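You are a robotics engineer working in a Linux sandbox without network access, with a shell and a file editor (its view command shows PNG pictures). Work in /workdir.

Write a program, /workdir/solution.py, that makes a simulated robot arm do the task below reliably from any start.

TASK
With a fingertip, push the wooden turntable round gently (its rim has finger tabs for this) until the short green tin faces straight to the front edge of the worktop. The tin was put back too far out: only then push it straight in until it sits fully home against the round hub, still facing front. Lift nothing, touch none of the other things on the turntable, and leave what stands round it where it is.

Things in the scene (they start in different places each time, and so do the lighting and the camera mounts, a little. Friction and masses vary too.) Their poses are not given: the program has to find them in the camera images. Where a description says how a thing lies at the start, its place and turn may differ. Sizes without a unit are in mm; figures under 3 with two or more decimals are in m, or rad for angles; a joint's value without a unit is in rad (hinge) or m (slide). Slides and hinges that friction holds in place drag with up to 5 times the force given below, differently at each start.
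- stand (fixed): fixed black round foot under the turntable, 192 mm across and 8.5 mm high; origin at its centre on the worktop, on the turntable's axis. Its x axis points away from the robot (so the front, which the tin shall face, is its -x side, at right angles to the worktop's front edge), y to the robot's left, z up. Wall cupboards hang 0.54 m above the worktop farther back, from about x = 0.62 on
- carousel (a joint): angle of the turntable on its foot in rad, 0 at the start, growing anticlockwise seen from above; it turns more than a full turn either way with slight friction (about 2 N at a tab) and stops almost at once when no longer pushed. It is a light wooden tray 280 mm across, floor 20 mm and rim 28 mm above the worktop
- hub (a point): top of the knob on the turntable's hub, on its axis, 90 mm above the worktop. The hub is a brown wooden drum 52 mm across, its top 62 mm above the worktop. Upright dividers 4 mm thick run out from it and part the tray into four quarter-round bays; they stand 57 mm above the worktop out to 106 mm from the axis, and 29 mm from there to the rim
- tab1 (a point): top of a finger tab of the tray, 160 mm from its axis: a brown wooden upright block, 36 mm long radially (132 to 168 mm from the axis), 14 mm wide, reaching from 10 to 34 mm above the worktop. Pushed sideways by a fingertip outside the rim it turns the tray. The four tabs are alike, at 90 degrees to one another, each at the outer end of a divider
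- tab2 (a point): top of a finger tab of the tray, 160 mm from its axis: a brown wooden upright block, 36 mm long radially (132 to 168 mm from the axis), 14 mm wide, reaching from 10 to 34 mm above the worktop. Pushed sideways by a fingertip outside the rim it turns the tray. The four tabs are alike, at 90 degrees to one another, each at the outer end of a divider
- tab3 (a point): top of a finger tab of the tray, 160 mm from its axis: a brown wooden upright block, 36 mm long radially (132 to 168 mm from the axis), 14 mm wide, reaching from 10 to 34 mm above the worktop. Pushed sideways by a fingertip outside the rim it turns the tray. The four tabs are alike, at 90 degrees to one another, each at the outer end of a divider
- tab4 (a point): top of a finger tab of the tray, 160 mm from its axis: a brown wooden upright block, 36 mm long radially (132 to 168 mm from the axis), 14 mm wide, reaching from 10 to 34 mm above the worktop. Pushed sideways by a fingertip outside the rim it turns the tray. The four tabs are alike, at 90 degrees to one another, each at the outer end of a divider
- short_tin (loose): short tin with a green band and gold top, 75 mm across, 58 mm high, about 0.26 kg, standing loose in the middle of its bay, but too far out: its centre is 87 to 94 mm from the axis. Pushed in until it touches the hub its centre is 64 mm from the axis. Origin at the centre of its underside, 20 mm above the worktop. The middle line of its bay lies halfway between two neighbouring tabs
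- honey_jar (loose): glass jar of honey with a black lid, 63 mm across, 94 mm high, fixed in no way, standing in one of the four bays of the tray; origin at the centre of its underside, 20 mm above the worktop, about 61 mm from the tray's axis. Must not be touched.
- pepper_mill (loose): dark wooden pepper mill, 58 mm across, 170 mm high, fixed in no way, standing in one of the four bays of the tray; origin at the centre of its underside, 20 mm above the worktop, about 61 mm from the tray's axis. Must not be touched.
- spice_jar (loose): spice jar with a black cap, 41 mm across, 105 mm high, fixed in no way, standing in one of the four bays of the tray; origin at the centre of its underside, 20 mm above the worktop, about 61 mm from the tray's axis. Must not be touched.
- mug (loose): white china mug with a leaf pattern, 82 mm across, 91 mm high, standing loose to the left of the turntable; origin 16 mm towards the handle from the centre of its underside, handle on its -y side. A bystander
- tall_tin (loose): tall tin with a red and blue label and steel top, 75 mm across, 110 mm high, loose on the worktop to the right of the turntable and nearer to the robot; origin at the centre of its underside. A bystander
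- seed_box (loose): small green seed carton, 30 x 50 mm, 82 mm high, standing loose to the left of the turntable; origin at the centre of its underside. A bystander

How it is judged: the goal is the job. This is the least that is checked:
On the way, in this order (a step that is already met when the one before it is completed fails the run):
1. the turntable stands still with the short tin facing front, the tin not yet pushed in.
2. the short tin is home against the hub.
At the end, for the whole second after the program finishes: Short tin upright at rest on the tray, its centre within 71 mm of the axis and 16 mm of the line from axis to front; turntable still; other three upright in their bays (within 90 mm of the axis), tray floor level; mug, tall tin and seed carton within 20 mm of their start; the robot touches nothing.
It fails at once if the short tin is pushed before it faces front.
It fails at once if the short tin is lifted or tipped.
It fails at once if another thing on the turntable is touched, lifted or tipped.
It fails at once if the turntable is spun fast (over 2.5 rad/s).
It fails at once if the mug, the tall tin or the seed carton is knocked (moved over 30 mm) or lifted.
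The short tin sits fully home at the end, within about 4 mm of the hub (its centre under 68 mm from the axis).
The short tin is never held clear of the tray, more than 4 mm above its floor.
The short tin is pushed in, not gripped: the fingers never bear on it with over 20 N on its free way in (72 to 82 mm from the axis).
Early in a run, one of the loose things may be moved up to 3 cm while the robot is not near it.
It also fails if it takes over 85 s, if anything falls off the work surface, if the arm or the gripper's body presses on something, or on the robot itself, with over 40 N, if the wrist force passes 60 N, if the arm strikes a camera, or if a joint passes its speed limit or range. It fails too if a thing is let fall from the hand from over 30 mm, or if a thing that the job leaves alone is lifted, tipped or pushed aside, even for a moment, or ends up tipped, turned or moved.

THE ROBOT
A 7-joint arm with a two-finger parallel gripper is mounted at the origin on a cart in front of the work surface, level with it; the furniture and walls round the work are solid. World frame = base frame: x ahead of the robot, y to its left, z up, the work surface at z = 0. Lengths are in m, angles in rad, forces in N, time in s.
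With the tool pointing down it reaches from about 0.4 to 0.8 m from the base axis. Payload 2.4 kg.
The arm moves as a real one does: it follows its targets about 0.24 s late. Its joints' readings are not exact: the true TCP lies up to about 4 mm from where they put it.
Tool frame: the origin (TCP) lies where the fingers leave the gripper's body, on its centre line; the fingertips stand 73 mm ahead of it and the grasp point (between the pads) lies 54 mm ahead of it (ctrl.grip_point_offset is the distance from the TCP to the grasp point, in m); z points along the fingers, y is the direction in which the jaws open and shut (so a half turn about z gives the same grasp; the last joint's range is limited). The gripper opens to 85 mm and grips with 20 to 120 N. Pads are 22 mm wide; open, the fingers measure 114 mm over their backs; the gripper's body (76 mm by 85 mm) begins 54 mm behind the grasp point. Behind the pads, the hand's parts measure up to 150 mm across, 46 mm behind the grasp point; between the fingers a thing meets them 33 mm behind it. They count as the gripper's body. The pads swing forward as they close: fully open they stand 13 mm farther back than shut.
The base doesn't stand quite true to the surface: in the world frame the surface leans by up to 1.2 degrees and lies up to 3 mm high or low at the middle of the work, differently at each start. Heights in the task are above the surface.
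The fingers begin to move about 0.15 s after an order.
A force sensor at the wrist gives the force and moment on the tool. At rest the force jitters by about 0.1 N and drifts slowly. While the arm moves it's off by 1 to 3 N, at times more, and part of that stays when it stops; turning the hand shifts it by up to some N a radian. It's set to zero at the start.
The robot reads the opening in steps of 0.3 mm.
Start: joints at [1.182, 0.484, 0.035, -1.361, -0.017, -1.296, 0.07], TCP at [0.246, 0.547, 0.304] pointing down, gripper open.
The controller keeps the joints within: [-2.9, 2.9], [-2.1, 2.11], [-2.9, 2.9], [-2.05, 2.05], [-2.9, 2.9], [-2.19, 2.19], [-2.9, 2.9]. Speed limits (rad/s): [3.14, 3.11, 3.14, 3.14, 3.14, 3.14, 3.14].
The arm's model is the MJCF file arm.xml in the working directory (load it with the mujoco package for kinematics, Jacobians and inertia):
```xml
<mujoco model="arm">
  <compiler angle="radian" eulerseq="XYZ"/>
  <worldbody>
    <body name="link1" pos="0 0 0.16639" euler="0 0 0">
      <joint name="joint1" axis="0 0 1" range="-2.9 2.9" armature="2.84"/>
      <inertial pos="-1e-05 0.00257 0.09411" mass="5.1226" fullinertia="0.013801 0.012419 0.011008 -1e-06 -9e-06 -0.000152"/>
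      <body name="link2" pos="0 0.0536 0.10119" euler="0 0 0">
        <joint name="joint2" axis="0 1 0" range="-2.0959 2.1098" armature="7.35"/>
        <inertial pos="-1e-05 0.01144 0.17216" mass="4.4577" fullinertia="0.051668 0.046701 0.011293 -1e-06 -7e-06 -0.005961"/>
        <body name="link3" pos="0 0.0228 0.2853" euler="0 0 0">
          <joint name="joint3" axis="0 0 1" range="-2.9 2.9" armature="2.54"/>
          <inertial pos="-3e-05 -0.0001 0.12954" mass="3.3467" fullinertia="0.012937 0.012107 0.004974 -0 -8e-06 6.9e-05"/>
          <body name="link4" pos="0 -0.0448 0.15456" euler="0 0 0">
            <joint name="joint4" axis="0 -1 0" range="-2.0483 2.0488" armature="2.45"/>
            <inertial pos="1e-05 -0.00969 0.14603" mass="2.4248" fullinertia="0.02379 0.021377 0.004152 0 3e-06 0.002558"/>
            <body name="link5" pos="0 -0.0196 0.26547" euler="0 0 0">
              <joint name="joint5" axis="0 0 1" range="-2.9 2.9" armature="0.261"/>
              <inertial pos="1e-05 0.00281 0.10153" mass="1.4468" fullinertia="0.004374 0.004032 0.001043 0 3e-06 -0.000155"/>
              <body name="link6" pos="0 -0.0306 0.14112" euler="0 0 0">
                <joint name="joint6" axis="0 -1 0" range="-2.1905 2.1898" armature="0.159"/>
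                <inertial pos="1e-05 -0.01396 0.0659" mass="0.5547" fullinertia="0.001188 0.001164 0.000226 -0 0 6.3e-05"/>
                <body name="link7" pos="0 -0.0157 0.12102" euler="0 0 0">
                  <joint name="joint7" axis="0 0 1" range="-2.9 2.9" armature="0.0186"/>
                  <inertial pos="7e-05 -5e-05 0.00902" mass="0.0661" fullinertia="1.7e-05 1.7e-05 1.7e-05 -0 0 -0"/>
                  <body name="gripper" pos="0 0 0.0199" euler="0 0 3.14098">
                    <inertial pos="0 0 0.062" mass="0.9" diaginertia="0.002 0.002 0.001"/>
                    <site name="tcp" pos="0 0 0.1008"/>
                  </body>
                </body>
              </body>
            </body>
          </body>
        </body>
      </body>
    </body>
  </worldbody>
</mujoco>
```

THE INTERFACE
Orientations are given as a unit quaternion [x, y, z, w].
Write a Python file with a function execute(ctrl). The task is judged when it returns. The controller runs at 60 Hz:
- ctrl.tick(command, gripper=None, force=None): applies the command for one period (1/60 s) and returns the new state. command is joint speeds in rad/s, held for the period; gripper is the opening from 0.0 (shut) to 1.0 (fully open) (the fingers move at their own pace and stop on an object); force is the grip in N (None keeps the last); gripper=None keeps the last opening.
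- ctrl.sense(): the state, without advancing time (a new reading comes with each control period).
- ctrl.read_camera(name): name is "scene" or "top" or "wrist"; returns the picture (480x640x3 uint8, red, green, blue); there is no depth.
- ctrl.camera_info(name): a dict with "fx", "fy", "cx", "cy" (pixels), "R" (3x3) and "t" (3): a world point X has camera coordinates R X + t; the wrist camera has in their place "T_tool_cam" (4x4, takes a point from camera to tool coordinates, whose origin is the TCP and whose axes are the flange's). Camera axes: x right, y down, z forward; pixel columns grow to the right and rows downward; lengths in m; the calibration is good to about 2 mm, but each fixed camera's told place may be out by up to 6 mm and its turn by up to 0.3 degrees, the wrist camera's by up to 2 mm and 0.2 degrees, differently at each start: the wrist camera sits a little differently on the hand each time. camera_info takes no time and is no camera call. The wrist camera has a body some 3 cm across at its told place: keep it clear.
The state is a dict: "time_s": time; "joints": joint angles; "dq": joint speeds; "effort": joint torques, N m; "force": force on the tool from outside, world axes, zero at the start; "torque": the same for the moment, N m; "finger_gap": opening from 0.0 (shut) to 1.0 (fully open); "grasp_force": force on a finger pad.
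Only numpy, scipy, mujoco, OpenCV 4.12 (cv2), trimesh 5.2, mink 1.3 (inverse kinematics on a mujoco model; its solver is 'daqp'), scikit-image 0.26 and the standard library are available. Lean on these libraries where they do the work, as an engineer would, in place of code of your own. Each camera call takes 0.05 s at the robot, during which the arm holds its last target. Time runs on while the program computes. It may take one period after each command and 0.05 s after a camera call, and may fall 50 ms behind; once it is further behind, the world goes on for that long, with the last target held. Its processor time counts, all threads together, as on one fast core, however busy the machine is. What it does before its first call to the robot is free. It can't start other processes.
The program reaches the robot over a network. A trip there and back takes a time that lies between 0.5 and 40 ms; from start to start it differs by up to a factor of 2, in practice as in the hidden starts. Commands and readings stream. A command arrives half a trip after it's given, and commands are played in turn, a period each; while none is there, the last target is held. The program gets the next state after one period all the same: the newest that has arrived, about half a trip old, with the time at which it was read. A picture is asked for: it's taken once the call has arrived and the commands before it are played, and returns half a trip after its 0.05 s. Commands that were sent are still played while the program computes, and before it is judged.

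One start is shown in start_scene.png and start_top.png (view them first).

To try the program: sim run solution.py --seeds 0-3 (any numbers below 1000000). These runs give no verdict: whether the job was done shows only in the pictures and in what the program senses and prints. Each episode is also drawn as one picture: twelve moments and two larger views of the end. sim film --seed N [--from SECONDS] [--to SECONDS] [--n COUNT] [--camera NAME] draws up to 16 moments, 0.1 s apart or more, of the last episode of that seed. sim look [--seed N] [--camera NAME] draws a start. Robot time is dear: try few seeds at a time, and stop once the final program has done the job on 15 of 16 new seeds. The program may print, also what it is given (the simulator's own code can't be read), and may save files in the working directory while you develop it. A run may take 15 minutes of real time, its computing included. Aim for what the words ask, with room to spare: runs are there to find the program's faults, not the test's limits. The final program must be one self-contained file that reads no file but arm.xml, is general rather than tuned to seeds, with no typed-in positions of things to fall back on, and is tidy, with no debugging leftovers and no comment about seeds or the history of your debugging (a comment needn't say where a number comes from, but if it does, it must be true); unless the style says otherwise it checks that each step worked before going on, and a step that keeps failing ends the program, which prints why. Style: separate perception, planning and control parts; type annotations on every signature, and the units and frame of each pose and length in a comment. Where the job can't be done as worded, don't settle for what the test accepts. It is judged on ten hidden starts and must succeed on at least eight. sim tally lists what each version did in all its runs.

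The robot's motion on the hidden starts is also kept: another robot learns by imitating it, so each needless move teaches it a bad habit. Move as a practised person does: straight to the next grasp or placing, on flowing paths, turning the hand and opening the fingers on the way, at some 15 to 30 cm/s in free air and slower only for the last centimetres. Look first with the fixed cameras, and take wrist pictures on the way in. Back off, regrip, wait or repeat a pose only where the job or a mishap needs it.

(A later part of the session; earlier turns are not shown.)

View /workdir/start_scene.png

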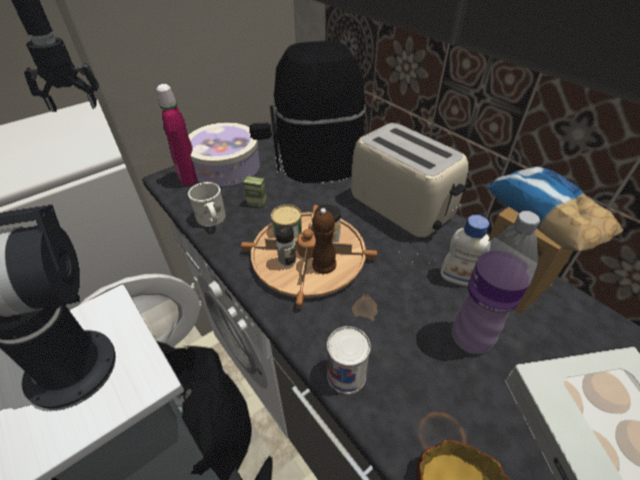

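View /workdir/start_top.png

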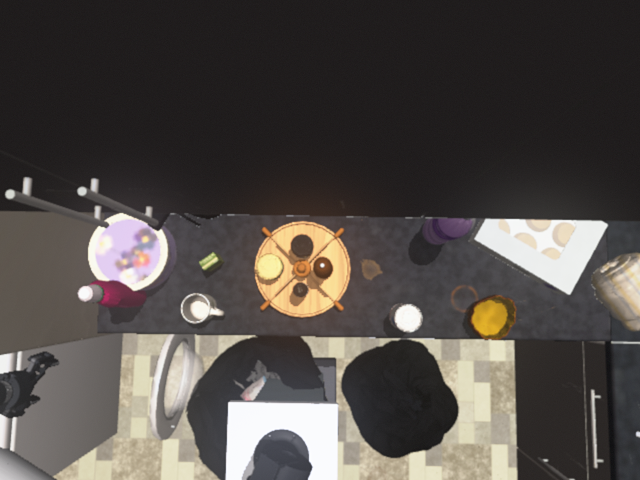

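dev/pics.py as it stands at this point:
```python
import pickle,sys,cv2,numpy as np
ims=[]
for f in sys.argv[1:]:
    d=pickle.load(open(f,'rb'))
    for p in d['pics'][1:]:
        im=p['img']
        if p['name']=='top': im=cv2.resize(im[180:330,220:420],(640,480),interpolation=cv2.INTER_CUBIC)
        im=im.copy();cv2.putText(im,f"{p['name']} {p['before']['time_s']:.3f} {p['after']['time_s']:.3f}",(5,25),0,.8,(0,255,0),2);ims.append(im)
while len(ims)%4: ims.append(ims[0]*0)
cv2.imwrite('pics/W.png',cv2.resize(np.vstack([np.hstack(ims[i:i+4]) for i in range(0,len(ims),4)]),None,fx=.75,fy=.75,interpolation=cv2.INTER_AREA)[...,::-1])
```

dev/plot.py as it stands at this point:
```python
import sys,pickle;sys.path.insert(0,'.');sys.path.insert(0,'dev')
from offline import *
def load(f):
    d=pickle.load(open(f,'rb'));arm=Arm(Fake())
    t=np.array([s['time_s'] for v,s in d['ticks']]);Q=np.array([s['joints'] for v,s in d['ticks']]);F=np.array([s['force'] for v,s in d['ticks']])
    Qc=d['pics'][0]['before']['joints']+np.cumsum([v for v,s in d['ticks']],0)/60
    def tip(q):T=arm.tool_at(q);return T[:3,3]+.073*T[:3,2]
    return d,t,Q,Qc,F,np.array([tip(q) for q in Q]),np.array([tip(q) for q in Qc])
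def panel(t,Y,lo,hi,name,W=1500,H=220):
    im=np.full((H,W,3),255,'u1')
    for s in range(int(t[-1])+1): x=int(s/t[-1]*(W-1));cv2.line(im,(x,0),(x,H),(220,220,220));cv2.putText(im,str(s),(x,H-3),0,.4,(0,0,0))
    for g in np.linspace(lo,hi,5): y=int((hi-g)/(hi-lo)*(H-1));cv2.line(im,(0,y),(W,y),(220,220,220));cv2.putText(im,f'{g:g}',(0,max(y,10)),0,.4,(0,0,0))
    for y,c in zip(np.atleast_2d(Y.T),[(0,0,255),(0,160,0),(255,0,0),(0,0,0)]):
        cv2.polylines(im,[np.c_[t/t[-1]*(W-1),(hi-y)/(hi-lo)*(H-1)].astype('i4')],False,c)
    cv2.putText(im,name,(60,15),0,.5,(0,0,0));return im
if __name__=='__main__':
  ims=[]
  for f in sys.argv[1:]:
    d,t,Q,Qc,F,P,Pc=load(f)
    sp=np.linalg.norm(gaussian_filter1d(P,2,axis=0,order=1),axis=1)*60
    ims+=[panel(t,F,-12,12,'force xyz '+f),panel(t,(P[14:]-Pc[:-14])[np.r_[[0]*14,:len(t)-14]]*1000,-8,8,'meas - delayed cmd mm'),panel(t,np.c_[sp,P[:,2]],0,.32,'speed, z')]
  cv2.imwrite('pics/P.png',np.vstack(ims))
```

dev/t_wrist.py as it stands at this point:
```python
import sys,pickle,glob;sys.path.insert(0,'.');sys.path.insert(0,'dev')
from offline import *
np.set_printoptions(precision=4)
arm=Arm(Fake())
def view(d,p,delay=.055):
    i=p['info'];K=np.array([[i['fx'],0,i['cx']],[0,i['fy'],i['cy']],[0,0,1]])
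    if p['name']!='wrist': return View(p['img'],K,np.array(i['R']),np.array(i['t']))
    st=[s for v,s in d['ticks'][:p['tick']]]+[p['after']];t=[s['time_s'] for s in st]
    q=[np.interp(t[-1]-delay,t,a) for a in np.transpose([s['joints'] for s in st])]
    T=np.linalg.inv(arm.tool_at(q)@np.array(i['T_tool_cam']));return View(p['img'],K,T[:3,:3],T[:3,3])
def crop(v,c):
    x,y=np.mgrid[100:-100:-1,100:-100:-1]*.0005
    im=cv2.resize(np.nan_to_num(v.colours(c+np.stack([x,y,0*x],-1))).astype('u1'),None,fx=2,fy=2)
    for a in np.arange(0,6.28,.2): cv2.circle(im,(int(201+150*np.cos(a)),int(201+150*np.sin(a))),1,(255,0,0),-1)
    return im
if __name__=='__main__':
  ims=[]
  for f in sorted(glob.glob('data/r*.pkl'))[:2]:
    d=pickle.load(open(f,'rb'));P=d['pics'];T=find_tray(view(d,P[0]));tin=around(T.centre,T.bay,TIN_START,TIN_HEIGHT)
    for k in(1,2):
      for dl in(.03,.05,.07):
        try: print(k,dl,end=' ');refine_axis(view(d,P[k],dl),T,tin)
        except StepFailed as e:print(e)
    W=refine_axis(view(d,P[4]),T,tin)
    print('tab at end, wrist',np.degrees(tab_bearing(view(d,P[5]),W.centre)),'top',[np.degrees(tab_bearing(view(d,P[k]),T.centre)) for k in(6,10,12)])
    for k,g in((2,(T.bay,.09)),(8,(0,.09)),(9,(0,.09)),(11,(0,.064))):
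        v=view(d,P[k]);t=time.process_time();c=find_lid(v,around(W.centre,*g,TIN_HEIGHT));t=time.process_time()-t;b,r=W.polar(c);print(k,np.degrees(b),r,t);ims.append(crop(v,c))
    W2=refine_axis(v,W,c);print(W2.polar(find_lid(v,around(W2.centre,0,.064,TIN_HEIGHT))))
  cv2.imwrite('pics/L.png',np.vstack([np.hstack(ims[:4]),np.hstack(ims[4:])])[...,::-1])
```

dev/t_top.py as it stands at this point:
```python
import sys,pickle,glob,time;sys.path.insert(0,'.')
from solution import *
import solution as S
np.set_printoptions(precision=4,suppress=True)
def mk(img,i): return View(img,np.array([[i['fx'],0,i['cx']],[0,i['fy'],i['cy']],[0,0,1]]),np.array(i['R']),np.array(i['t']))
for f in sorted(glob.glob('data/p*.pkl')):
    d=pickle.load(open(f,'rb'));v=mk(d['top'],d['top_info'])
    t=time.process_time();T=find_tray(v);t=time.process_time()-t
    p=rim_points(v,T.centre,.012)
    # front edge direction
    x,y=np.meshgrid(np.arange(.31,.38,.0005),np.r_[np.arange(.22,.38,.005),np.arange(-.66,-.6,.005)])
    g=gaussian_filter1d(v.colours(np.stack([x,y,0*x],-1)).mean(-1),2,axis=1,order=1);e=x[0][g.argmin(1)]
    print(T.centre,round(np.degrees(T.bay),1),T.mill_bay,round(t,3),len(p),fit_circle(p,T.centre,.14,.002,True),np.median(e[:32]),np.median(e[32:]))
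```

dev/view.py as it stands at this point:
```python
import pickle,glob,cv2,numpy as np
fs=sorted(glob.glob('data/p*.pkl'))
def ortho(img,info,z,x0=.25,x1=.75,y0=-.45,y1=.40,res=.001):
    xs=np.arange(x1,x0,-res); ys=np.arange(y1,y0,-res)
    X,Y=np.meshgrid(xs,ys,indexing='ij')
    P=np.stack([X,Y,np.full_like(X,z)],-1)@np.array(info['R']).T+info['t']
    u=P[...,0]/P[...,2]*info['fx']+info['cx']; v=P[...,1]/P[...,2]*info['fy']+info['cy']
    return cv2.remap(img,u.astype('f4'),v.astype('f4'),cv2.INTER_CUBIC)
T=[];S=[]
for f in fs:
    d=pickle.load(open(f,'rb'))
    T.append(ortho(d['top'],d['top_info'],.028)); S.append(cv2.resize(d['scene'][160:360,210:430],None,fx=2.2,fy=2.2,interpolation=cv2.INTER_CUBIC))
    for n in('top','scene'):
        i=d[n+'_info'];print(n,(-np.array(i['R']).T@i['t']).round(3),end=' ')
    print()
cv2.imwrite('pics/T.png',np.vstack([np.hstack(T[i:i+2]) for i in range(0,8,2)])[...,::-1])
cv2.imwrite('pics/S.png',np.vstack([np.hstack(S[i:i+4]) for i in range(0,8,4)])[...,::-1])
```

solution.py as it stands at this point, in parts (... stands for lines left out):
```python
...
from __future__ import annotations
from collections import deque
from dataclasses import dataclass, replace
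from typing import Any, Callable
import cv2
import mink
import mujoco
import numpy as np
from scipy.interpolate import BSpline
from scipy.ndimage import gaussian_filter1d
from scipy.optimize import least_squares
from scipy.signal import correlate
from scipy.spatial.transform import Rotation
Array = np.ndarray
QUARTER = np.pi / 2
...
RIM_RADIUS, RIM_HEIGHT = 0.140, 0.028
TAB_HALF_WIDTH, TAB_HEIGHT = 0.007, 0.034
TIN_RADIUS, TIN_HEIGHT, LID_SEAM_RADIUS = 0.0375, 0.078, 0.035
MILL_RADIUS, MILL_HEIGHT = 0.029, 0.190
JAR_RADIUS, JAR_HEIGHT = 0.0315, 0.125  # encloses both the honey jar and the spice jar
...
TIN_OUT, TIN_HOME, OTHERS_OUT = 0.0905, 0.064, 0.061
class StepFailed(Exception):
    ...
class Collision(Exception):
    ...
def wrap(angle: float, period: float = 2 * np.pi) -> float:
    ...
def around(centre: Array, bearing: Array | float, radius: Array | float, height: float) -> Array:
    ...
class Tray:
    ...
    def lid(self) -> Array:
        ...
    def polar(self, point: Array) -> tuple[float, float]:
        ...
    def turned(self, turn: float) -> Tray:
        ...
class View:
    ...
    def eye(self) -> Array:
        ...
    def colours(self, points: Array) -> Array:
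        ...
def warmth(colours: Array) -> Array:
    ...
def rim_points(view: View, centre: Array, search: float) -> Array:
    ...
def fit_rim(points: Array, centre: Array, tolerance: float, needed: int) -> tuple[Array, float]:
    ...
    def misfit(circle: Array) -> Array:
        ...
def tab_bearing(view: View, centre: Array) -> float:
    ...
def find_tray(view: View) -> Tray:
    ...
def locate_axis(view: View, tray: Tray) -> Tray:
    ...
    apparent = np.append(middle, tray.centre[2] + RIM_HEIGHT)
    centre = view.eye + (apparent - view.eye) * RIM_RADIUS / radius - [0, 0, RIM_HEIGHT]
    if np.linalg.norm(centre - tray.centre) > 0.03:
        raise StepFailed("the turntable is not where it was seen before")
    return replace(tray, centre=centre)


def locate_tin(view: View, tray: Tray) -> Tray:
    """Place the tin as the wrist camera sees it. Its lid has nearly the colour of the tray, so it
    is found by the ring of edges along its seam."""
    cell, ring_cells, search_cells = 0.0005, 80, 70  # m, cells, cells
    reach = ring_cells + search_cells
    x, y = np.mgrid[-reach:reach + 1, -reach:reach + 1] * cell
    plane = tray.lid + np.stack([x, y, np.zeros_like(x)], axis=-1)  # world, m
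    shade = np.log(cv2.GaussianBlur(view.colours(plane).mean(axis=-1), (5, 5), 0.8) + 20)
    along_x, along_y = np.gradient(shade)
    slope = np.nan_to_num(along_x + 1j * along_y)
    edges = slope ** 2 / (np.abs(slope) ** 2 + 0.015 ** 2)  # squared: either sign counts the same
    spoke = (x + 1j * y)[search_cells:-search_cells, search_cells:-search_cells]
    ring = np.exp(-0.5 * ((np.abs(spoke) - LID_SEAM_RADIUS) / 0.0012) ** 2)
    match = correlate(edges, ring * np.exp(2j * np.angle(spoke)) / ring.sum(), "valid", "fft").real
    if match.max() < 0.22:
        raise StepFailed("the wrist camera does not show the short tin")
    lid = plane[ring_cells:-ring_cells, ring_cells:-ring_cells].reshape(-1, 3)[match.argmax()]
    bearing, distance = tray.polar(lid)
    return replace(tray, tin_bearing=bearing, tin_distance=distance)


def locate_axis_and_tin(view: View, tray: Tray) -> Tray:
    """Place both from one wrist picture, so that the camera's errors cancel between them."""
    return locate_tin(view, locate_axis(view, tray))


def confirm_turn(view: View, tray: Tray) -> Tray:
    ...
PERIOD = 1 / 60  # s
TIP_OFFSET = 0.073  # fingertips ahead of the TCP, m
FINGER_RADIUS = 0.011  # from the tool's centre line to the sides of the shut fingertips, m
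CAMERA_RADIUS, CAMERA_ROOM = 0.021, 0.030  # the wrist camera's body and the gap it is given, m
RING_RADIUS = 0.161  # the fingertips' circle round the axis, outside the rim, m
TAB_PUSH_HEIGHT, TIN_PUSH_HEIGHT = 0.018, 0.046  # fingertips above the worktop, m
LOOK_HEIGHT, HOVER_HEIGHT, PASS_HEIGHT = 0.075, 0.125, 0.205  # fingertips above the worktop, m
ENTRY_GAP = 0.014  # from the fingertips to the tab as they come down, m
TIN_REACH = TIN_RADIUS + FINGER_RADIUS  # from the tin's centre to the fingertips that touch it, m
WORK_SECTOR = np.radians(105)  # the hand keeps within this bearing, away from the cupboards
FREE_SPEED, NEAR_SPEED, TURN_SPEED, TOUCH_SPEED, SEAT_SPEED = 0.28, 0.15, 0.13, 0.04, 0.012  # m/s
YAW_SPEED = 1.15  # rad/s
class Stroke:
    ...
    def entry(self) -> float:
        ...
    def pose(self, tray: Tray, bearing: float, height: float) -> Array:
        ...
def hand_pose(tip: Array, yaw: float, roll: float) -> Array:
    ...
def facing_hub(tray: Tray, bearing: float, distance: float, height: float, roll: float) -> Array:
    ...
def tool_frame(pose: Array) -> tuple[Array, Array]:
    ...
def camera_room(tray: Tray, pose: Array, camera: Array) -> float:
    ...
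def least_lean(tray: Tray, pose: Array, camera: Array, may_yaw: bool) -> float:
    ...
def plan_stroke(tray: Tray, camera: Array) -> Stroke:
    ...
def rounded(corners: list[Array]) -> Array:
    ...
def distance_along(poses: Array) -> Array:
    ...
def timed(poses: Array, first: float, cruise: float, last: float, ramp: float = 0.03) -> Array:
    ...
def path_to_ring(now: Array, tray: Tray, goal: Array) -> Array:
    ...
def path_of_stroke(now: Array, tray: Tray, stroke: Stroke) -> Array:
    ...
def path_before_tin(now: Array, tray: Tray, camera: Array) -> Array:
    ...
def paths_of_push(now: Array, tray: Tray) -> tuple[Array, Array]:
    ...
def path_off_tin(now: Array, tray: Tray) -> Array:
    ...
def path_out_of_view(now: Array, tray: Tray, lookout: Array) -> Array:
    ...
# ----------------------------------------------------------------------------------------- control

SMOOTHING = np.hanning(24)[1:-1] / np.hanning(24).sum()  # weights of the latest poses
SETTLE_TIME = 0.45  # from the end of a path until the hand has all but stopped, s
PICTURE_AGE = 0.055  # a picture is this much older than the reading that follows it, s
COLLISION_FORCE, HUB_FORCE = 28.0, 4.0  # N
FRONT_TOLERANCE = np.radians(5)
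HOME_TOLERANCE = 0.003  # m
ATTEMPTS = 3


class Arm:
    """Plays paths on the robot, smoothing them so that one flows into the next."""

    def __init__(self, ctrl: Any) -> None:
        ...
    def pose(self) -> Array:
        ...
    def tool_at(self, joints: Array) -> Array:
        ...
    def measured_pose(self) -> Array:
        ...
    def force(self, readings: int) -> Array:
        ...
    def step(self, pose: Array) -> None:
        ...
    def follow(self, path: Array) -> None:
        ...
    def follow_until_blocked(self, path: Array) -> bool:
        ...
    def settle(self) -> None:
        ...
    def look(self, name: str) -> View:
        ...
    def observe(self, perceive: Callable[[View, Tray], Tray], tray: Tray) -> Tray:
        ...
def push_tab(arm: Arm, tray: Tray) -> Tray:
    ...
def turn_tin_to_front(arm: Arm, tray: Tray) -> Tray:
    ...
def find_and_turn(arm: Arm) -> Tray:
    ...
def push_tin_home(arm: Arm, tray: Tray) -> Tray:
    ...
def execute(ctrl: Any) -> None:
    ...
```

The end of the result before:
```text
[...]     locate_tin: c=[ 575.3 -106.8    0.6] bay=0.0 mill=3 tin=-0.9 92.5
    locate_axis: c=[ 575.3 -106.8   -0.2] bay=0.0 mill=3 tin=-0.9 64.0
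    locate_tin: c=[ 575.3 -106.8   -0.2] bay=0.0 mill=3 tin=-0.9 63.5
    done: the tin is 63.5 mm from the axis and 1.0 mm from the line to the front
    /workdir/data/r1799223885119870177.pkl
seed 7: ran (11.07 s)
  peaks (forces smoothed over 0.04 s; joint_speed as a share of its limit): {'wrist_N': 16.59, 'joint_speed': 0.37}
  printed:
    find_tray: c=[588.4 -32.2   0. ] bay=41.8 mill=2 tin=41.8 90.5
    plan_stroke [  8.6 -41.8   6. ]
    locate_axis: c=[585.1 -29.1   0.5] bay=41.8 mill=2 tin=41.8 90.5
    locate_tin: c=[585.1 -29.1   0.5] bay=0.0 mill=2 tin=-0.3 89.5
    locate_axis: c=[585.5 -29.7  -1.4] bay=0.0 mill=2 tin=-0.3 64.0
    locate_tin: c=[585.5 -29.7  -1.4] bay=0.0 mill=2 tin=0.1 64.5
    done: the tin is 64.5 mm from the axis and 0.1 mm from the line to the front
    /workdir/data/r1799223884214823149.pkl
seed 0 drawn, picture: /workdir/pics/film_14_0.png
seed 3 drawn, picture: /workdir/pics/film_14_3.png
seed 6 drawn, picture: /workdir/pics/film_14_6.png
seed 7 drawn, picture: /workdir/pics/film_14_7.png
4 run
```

```bash
cd /workdir; python dev/pics.py data/r1799223889258419247.pkl; python dev/plot.py data/r1799223889258419247.pkl data/r1799223886829073259.pkl
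cat > dev/t_home.py <<'E'
import sys;sys.path.insert(0,'dev')
from t_wrist import *
from plot import load
ims=[]
for f in sys.argv[1:]:
    d,t,Q,Qc,F,Pm,Pc=load(f);P=d['pics'];W=[p for p in P if p['name']=='wrist'];T=find_tray(view(d,P[0]))
    T=replace(T,tin_bearing=0,tin_distance=.064,bay=0);v=view(d,W[-1]);T=locate_axis(v,T);T=locate_axis_and_tin(v,T)
    r=np.hypot(*(Pm[:,:2]-T.centre[:2]).T);i=np.where((r<.125)&(F[:,0]<-5))[0]
    print(f[-10:],'dist %.1f'%(T.tin_distance*1e3),'contact r-48.5: %.1f min %.1f'%(r[i[0]]*1e3-48.5,r[i].min()*1e3-48.5),'tip z %.1f'%(1e3*(Pm[i[0],2]-T.centre[2])),'peakF',F[i][abs(F[i,0]).argmax()].round(1),'top tabs %.1f'%np.degrees(tab_bearing(view(d,P[-1]),find_tray(view(d,P[0])).centre)))
    ims.append(crop(v,T.lid))
while len(ims)%4: ims.append(ims[0]*0)
cv2.imwrite('pics/L.png',np.vstack([np.hstack(ims[i:i+4]) for i in range(0,len(ims),4)])[...,::-1])
E
python dev/t_home.py data/r*.pkl
```

View /workdir/pics/W.png

View /workdir/pics/L.png

View /workdir/pics/P.png

```text
823149.pkl dist 64.5 contact r-48.5: 64.2 min 64.2 tip z 48.4 peakF [-12.3   0.8  11.5] top tabs 45.8
870177.pkl dist 63.0 contact r-48.5: 62.4 min 62.4 tip z 47.0 peakF [-11.7   0.4   5.4] top tabs 44.6
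073259.pkl dist 64.0 contact r-48.5: 62.5 min 62.5 tip z 47.6 peakF [-12.4   0.9  11.2] top tabs 43.9
419247.pkl dist 67.0 contact r-48.5: 65.3 min 65.3 tip z 45.8 peakF [-12.8   0.6   5.7] top tabs 45.6
```

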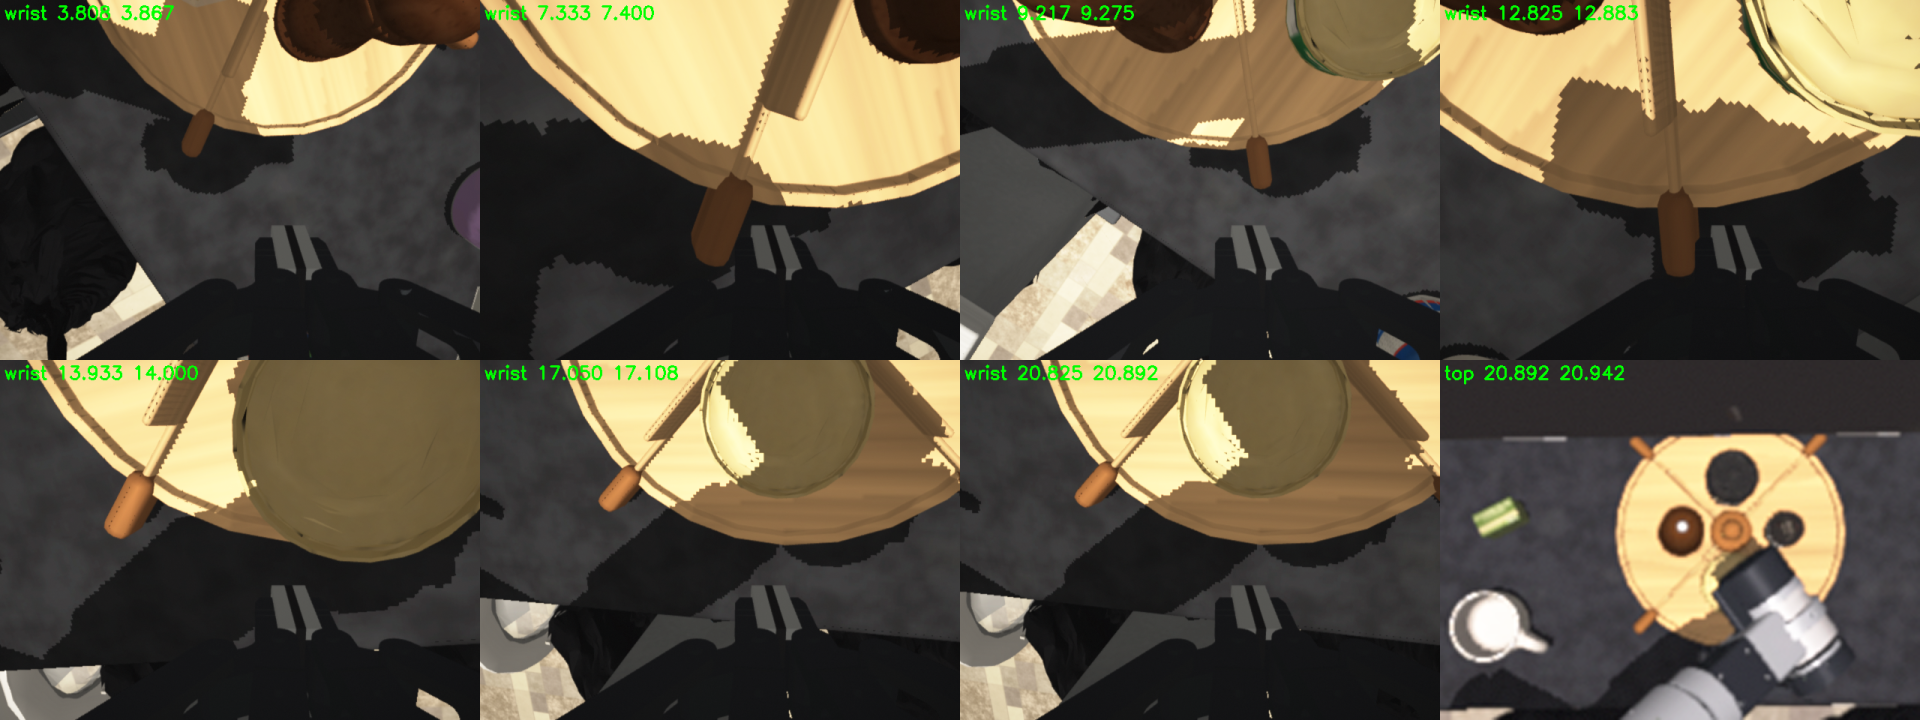

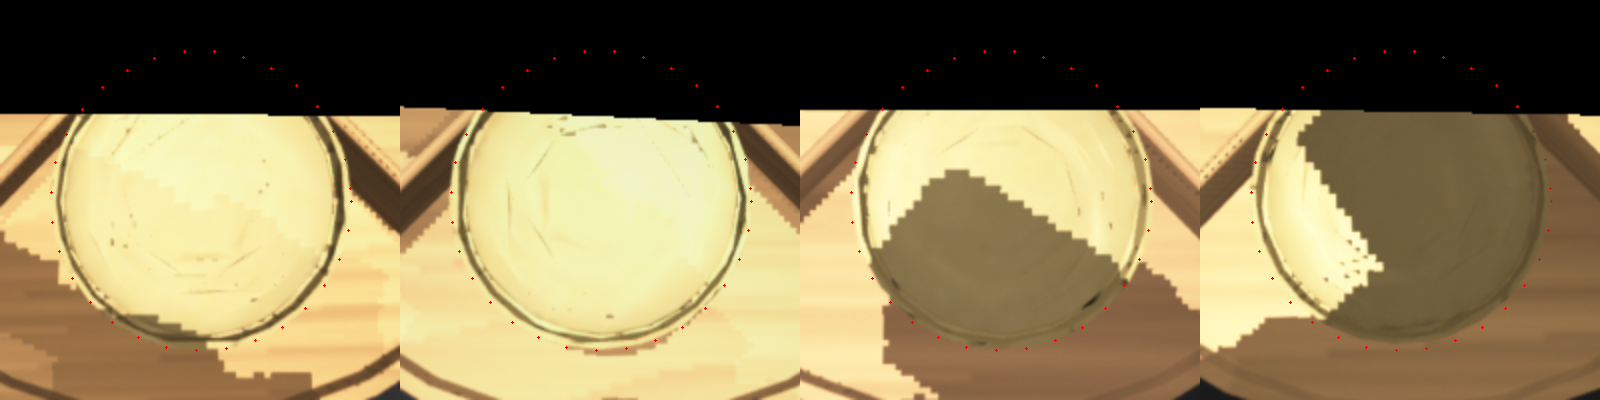

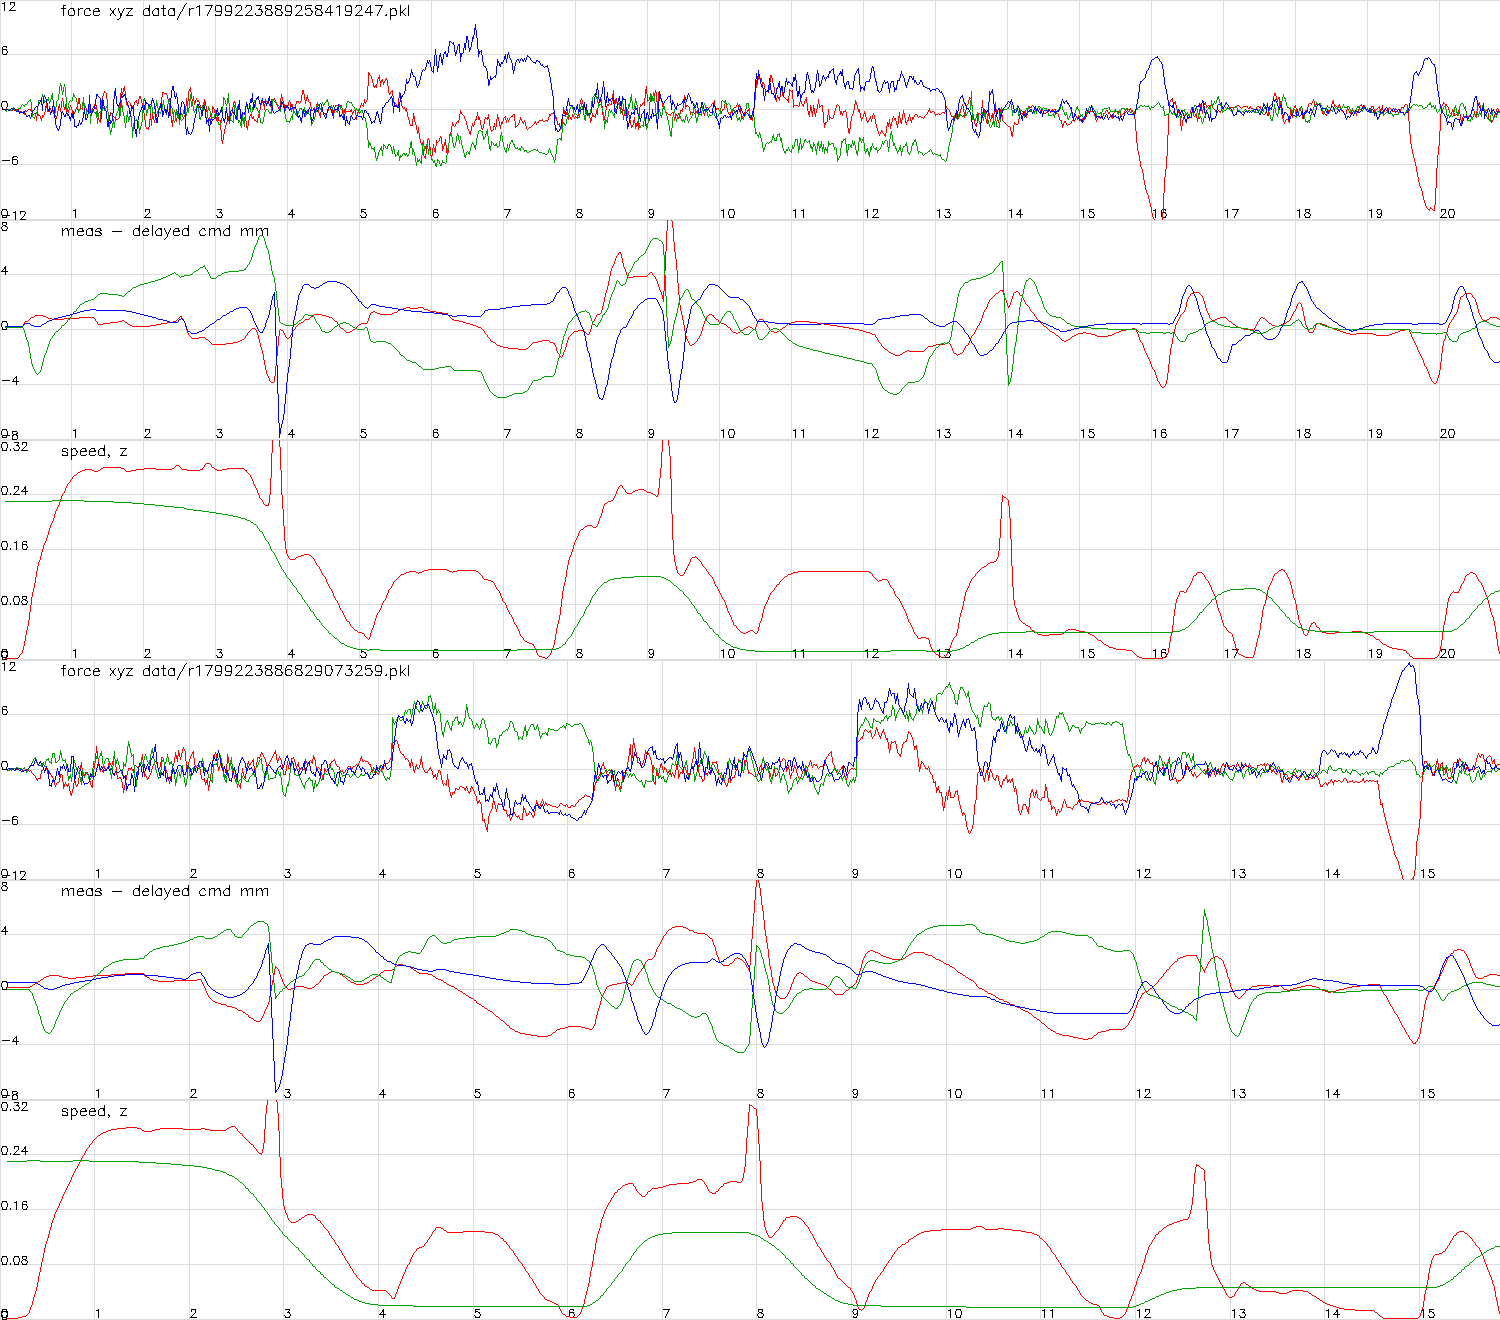

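```bash
cd /workdir; python - <<'E'
s=open('solution.py').read()
a=s.index('def locate_tin');b=s.index('def locate_axis_and_tin')
s=s[:a]+'''def ring_match(field: Array, cell: float, radius: float, faint: float) -> Array:
    """How well the edges in a square picture with cells of size `cell` (m) follow a circle of
    `radius` (m) round each cell, from -1 to 1. A slope of `faint` per cell counts half."""
    along_x, along_y = np.gradient(cv2.GaussianBlur(field, (5, 5), 1.0))
    slope = np.nan_to_num(along_x + 1j * along_y)
    edges = slope ** 2 / (np.abs(slope) ** 2 + faint ** 2)  # squared: either sign counts the same
    reach = int(1.1 * radius / cell)
    x, y = np.mgrid[-reach:reach + 1, -reach:reach + 1] * cell
    ring = np.exp(-0.5 * ((np.hypot(x, y) - radius) / 0.0012) ** 2)
    return correlate(edges, ring * np.exp(2j * np.arctan2(y, x)) / ring.sum(), "same", "fft").real


def locate_tin(view: View, tray: Tray) -> Tray:
    """Place the tin as the wrist camera sees it. Its lid looks much like the tray, so it is found
    by two faint rings: the shading in its seam and the change of hue at its outline."""
    cell = 0.0005  # m
    x, y = np.mgrid[-140:141, -140:141] * cell
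    plane = tray.lid + np.stack([x, y, np.zeros_like(x)], axis=-1)  # world, m
    red, green, _ = np.moveaxis(np.log(view.colours(plane) + 20), -1, 0)
    match = (ring_match(green, cell, LID_SEAM_RADIUS, 0.012)
             + ring_match(green - red, cell, TIN_RADIUS - 0.0005, 0.008))
    if match.max() < 0.3:
        raise StepFailed("the wrist camera does not show the short tin")
    bearing, distance = tray.polar(plane.reshape(-1, 3)[match.argmax()])
    return replace(tray, tin_bearing=bearing, tin_distance=distance)


'''+s[b:]
s=s.replace("HOME_TOLERANCE = 0.003","HOME_TOLERANCE = 0.0035")
open('solution.py','w').write(s)
E
python dev/t_home.py data/r*.pkl
cat > dev/t_score.py <<'E'
import sys;sys.path.insert(0,'dev')
from t_wrist import *
rm=S.ring_match;acc=[]
def spy(*a): r=rm(*a);acc.append(r);return r
S.ring_match=spy
for f in sys.argv[1:]:
    d=pickle.load(open(f,'rb'));P=d['pics'];W=[p for p in P if p['name']=='wrist'];T=find_tray(view(d,P[0]))
    T=replace(T,tin_bearing=0,tin_distance=.064,bay=0);T=locate_axis(view(d,W[-1]),T);out=[]
    for p,g in((W[2 if len(W)==4 else 4],(0,.09)),(W[-1],(0,.064)),(W[1],(np.sign(T.polar(view(d,W[1]).eye)[0])*1.3,.11))):
        acc.clear();t=time.process_time()
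        try:locate_tin(view(d,p),replace(T,tin_bearing=g[0],tin_distance=g[1]))
        except StepFailed:pass
        out.append('%.2f (%.2f %.2f) %.0fms'%((acc[0]+acc[1]).max(),acc[0].max(),acc[1].max(),1e3*(time.process_time()-t)))
    print('front|home|no tin:',' | '.join(out))
E
python dev/t_score.py data/r*.pkl
mkdir -p looks; for s in $(seq 100 139); do f=$(sim look --seed $s --camera top | sed 's/picture: //'); mv $f looks/$s.png; done
cat > dev/t_looks.py <<'E'
import sys;sys.path.insert(0,'dev')
from t_wrist import *
i=pickle.load(open(sorted(glob.glob('data/p*.pkl'))[3],'rb'))['top_info'];K=np.array([[i['fx'],0,i['cx']],[0,i['fy'],i['cy']],[0,0,1]]);ims=[]
for f in sorted(glob.glob('looks/*.png')):
    v=View(cv2.imread(f)[...,::-1].copy(),K,np.array(i['R']),np.array(i['t']))
    try:T=find_tray(v)
    except StepFailed as e:print(f,e);continue
    x,y=np.mgrid[120:-120:-1,120:-120:-1]*.0015;im=np.nan_to_num(v.colours(T.centre+np.stack([x,y,0*x+.03],-1))).astype('u1')
    px=lambda b,r:(int(120+r*np.sin(b)/.0015),int(120+r*np.cos(b)/.0015))
    cv2.circle(im,px(T.bay,.09),6,(0,160,0),-1);cv2.circle(im,px(T.bay+T.mill_bay*QUARTER,.061),5,(0,0,255),-1)
    for k in range(4):cv2.circle(im,px(T.bay+(k+.5)*QUARTER,.158),2,(0,255,255),-1)
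    cv2.putText(im,f[6:9],(2,14),0,.5,(255,255,255));ims.append(im)
while len(ims)%8: ims.append(ims[0]*0)
cv2.imwrite('pics/T.png',np.vstack([np.hstack(ims[i:i+8]) for i in range(0,len(ims),8)])[...,::-1])
E
python dev/t_looks.py
```

View /workdir/pics/T.png

View /workdir/pics/film_14_3.png

```text
823149.pkl dist 64.5 contact r-48.5: 64.2 min 64.2 tip z 48.4 peakF [-12.3   0.8  11.5] top tabs 45.8
870177.pkl dist 62.5 contact r-48.5: 62.4 min 62.4 tip z 47.0 peakF [-11.7   0.4   5.4] top tabs 44.6
073259.pkl dist 64.0 contact r-48.5: 62.5 min 62.5 tip z 47.6 peakF [-12.4   0.9  11.2] top tabs 43.9
419247.pkl dist 66.0 contact r-48.5: 65.3 min 65.3 tip z 45.8 peakF [-12.8   0.6   5.7] top tabs 45.6
front|home|no tin: 0.68 (0.39 0.31) 17ms | 0.91 (0.53 0.37) 14ms | 0.33 (0.21 0.15) 14ms
front|home|no tin: 0.84 (0.51 0.34) 15ms | 0.91 (0.54 0.39) 14ms | 0.22 (0.13 0.11) 15ms
front|home|no tin: 0.77 (0.43 0.35) 15ms | 0.81 (0.41 0.41) 15ms | 0.18 (0.12 0.07) 14ms
front|home|no tin: 0.52 (0.33 0.24) 14ms | 0.80 (0.48 0.36) 14ms | 0.33 (0.21 0.14) 15ms
```

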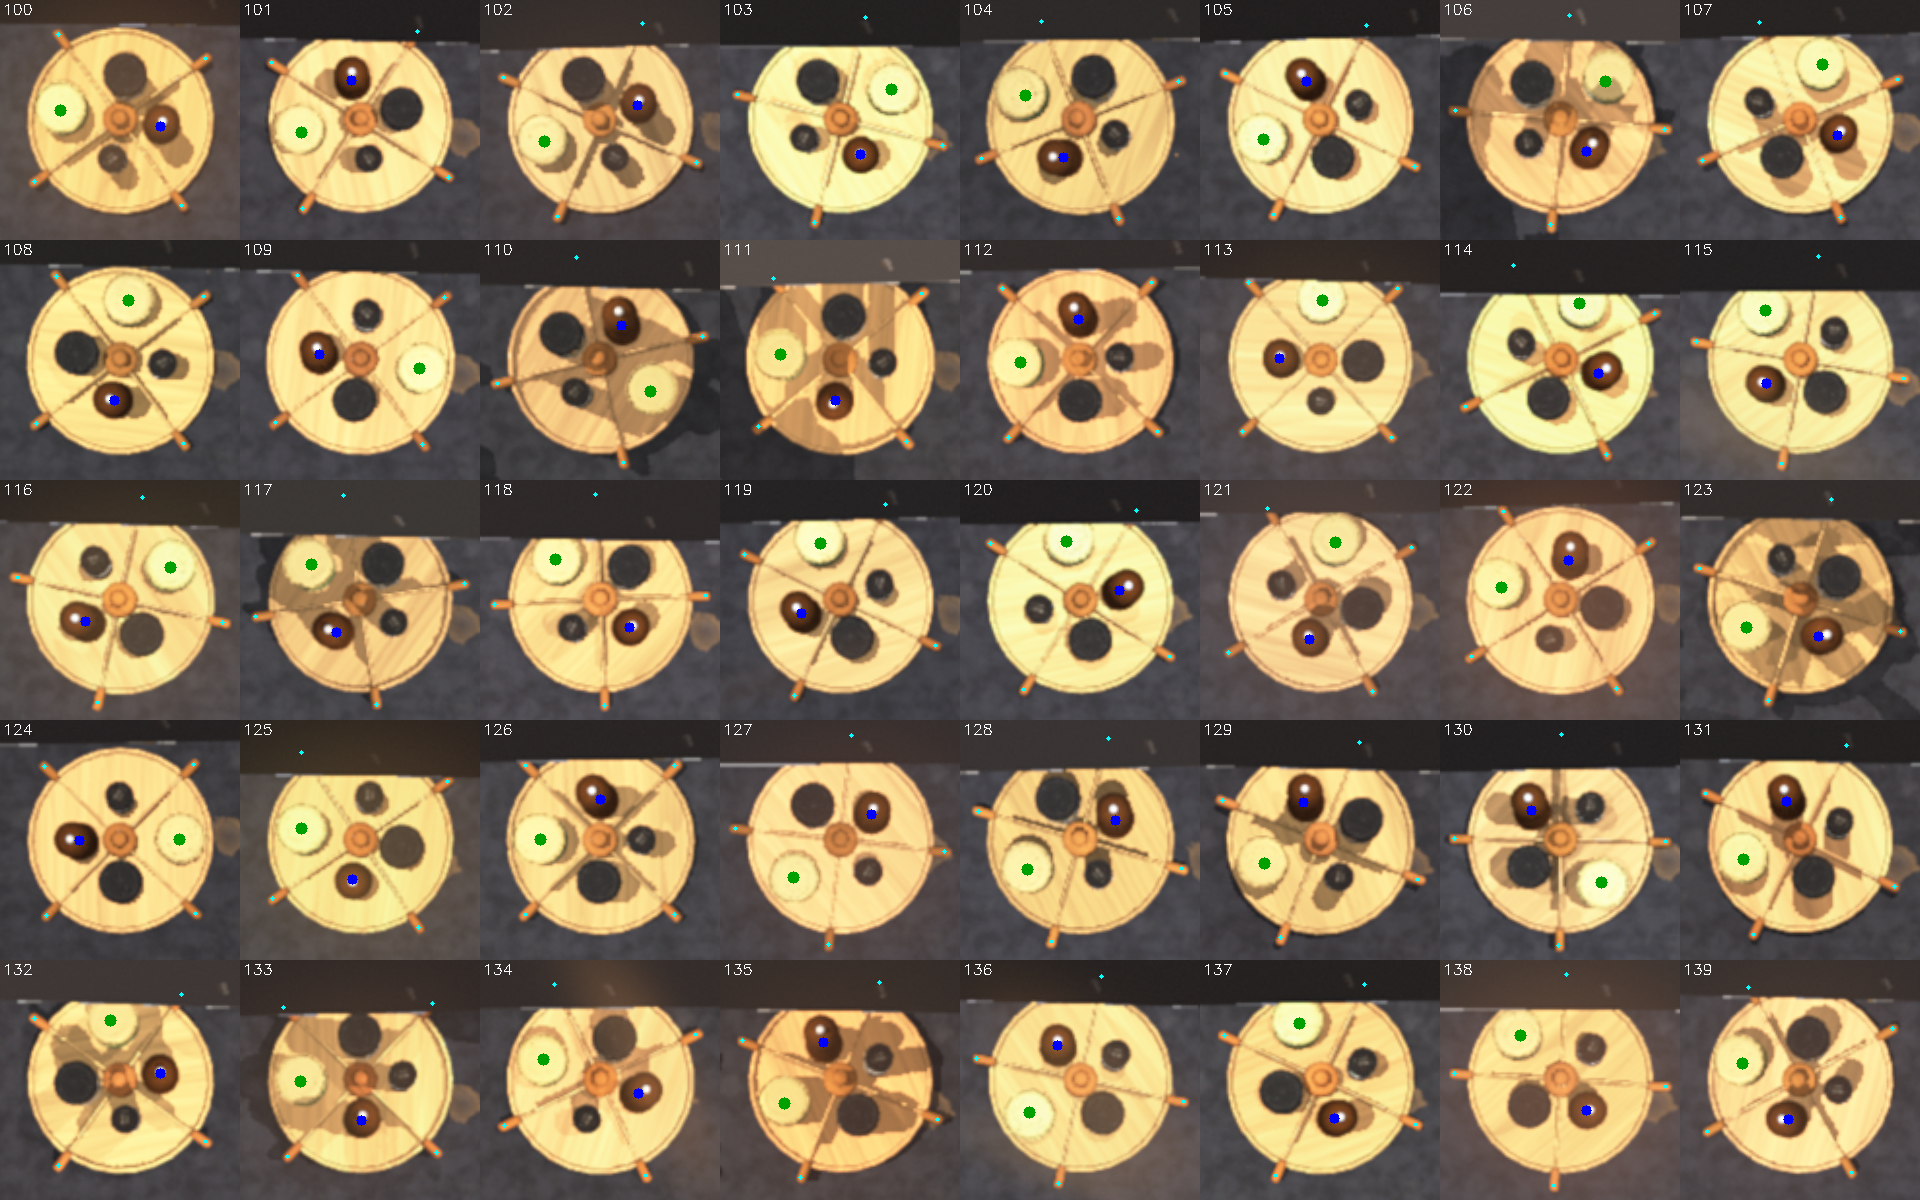

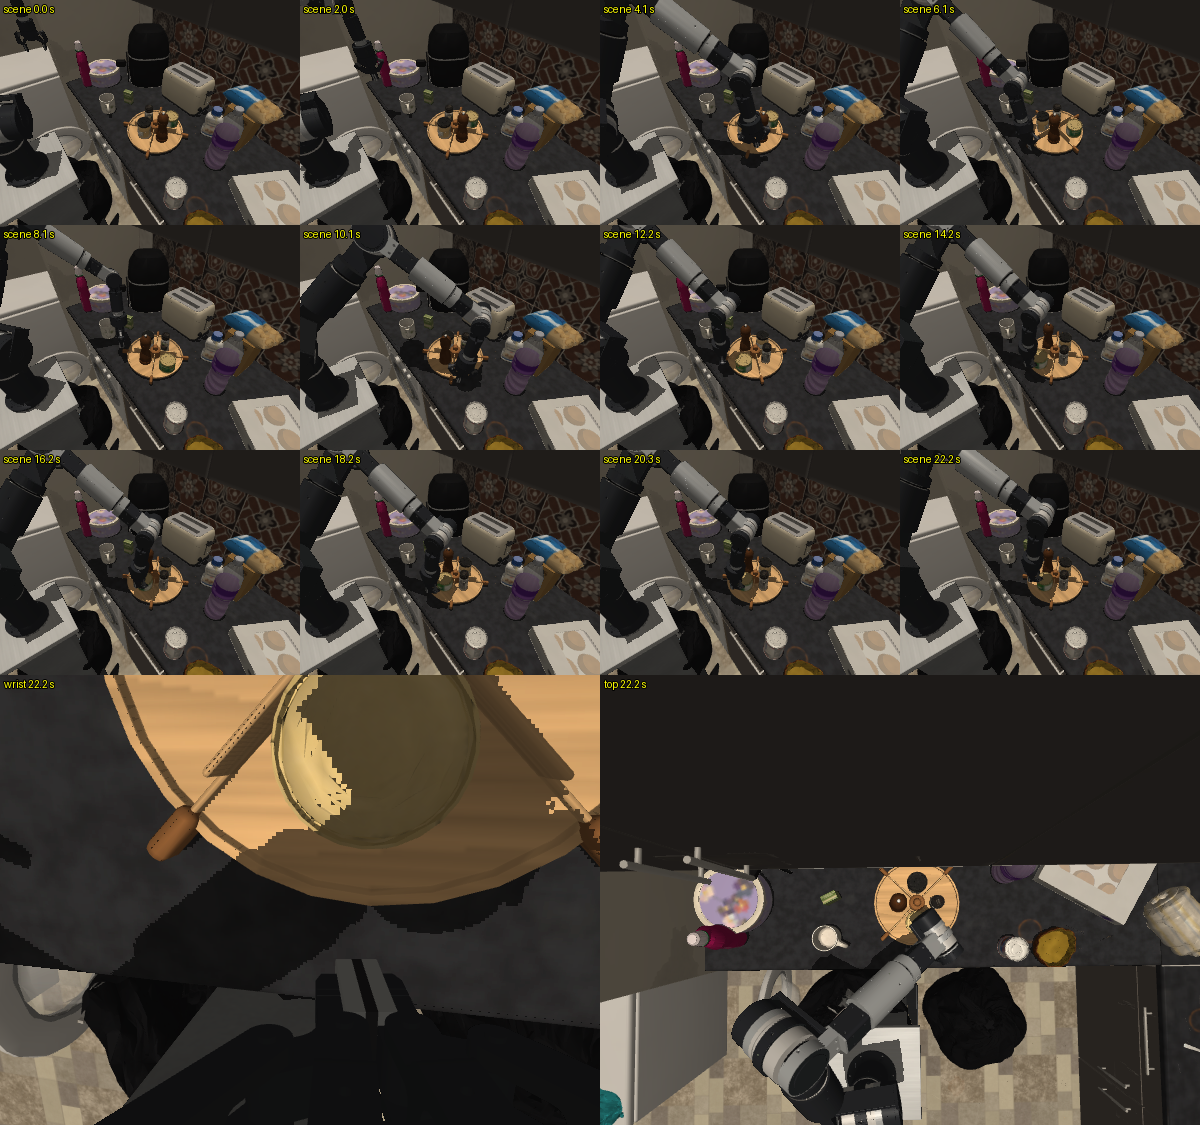

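```bash
cd /workdir; sed -i 's/match.max() < 0.3:/match.max() < 0.38:/' solution.py
cat > dev/t_margin.py <<'E'
import sys;sys.path.insert(0,'dev')
from t_wrist import *
i=pickle.load(open(sorted(glob.glob('data/p*.pkl'))[3],'rb'))['top_info'];K=np.array([[i['fx'],0,i['cx']],[0,i['fy'],i['cy']],[0,0,1]]);R=[]
for f in sorted(glob.glob('looks/*.png')):
    v=View(cv2.imread(f)[...,::-1].copy(),K,np.array(i['R']),np.array(i['t']));T=find_tray(v)
    fan, radii = np.linspace(-0.2, 0.2, 7)[:, None], np.linspace(0.046, 0.060, 6)
    t=np.array([np.median(v.colours(around(T.centre,T.bay+k*QUARTER+fan,radii,.11)),axis=(0,1)) for k in range(4)]);w=np.sort(warmth(t[1:]))
    p=rim_points(v,T.centre,.014);m,r=fit_rim(p,T.centre,.002,1)
    R.append([int(f[6:9]),t[0,1]/t[1:,1].max(),w[2]-w[1],(abs(np.hypot(*(p[:,:2]-m).T)-r)<.002).sum(),r*1e3])
R=np.array(R)
for k in(1,2,3):print(R[np.argsort(R[:,k])[:3]].round(1))
E
python dev/t_margin.py; mv data/r*.pkl old/; cat solution.py dev/rec.py > dev/run.py; sim run dev/run.py --seeds 103,110,117,122
```

```text
[[121.    2.   38.5 309.  137.5]
 [122.    2.   30.5 331.  141. ]
 [113.    2.2  41.5 275.  137.9]]
[[122.    2.   30.5 331.  141. ]
 [133.    2.2  38.  253.  138.7]
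 [121.    2.   38.5 309.  137.5]]
[[125.    2.5  49.5 240.  139.3]
 [118.    3.6  73.5 243.  138.3]
 [114.    3.2  77.  251.  139.8]]
seed 103: ran (13.75 s)
  peaks (forces smoothed over 0.04 s; joint_speed as a share of its limit): {'wrist_N': 12.76, 'joint_speed': 0.39}
  printed:
    find_tray: c=[ 571.2 -101.7    0. ] bay=121.0 mill=3 tin=121.0 90.5
    plan_stroke [  88.1 -121.    10. ]
    locate_axis: c=[ 571.1 -111.9   -7.6] bay=121.0 mill=3 tin=121.0 90.5
    locate_tin: c=[ 571.1 -111.9   -7.6] bay=0.0 mill=3 tin=0.0 92.5
    locate_axis: c=[ 569.  -111.7   -7.4] bay=0.0 mill=3 tin=0.0 64.0
    locate_tin: c=[ 569.  -111.7   -7.4] bay=0.0 mill=3 tin=-0.4 64.0
    done: the tin is 64.0 mm from the axis and 0.5 mm from the line to the front
    /workdir/data/r1799224042749495712.pkl
seed 110: ran (11.71 s)
  peaks (forces smoothed over 0.04 s; joint_speed as a share of its limit): {'wrist_N': 16.58, 'joint_speed': 0.37}
  printed:
    find_tray: c=[566.8 -31.2   0. ] bay=59.3 mill=1 tin=59.3 90.5
    plan_stroke [ 26.1 -59.3   6. ]
    locate_axis: c=[575.3 -27.5  -2.4] bay=59.3 mill=1 tin=59.3 90.5
    locate_tin: c=[575.3 -27.5  -2.4] bay=0.0 mill=1 tin=2.8 90.6
    locate_axis: c=[575.8 -27.9  -3.1] bay=0.0 mill=1 tin=2.8 64.0
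    locate_tin: c=[575.8 -27.9  -3.1] bay=0.0 mill=1 tin=2.8 65.5
    done: the tin is 65.5 mm from the axis and 3.2 mm from the line to the front
    /workdir/data/r1799224041660475353.pkl
seed 117: ran (12.86 s)
  peaks (forces smoothed over 0.04 s; joint_speed as a share of its limit): {'wrist_N': 15.85, 'joint_speed': 0.38}
  printed:
    find_tray: c=[569.6 -88.6   0. ] bay=-124.8 mill=1 tin=-124.8 90.5
    plan_stroke [-91.2 124.8   0. ]
    locate_axis: c=[573.3 -91.2  -3.6] bay=-124.8 mill=1 tin=-124.8 90.5
    locate_tin: c=[573.3 -91.2  -3.6] bay=0.0 mill=1 tin=0.6 91.0
    locate_axis: c=[573.7 -90.1  -5.4] bay=0.0 mill=1 tin=0.6 64.0
    locate_tin: c=[573.7 -90.1  -5.4] bay=0.0 mill=1 tin=2.0 63.5
    done: the tin is 63.5 mm from the axis and 2.2 mm from the line to the front
    /workdir/data/r1799224041127905912.pkl
seed 122: ran (12.22 s)
  peaks (forces smoothed over 0.04 s; joint_speed as a share of its limit): {'wrist_N': 14.14, 'joint_speed': 0.39}
  printed:
    find_tray: c=[542.7 -83.3   0. ] bay=-104.0 mill=3 tin=-104.0 90.5
    plan_stroke [-70.4 104.    0. ]
    locate_axis: c=[548.2 -79.4  -5.4] bay=-104.0 mill=3 tin=-104.0 90.5
    locate_tin: c=[548.2 -79.4  -5.4] bay=0.0 mill=3 tin=-1.2 94.5
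    locate_axis: c=[547.6 -79.2  -6.3] bay=0.0 mill=3 tin=-1.2 64.0
    locate_tin: c=[547.6 -79.2  -6.3] bay=0.0 mill=3 tin=-1.2 63.5
    done: the tin is 63.5 mm from the axis and 1.4 mm from the line to the front
    /workdir/data/r1799224042469644752.pkl
seed 103 drawn, picture: /workdir/pics/film_18_103.png
seed 110 drawn, picture: /workdir/pics/film_18_110.png
seed 117 drawn, picture: /workdir/pics/film_18_117.png
seed 122 drawn, picture: /workdir/pics/film_18_122.png
4 run
```

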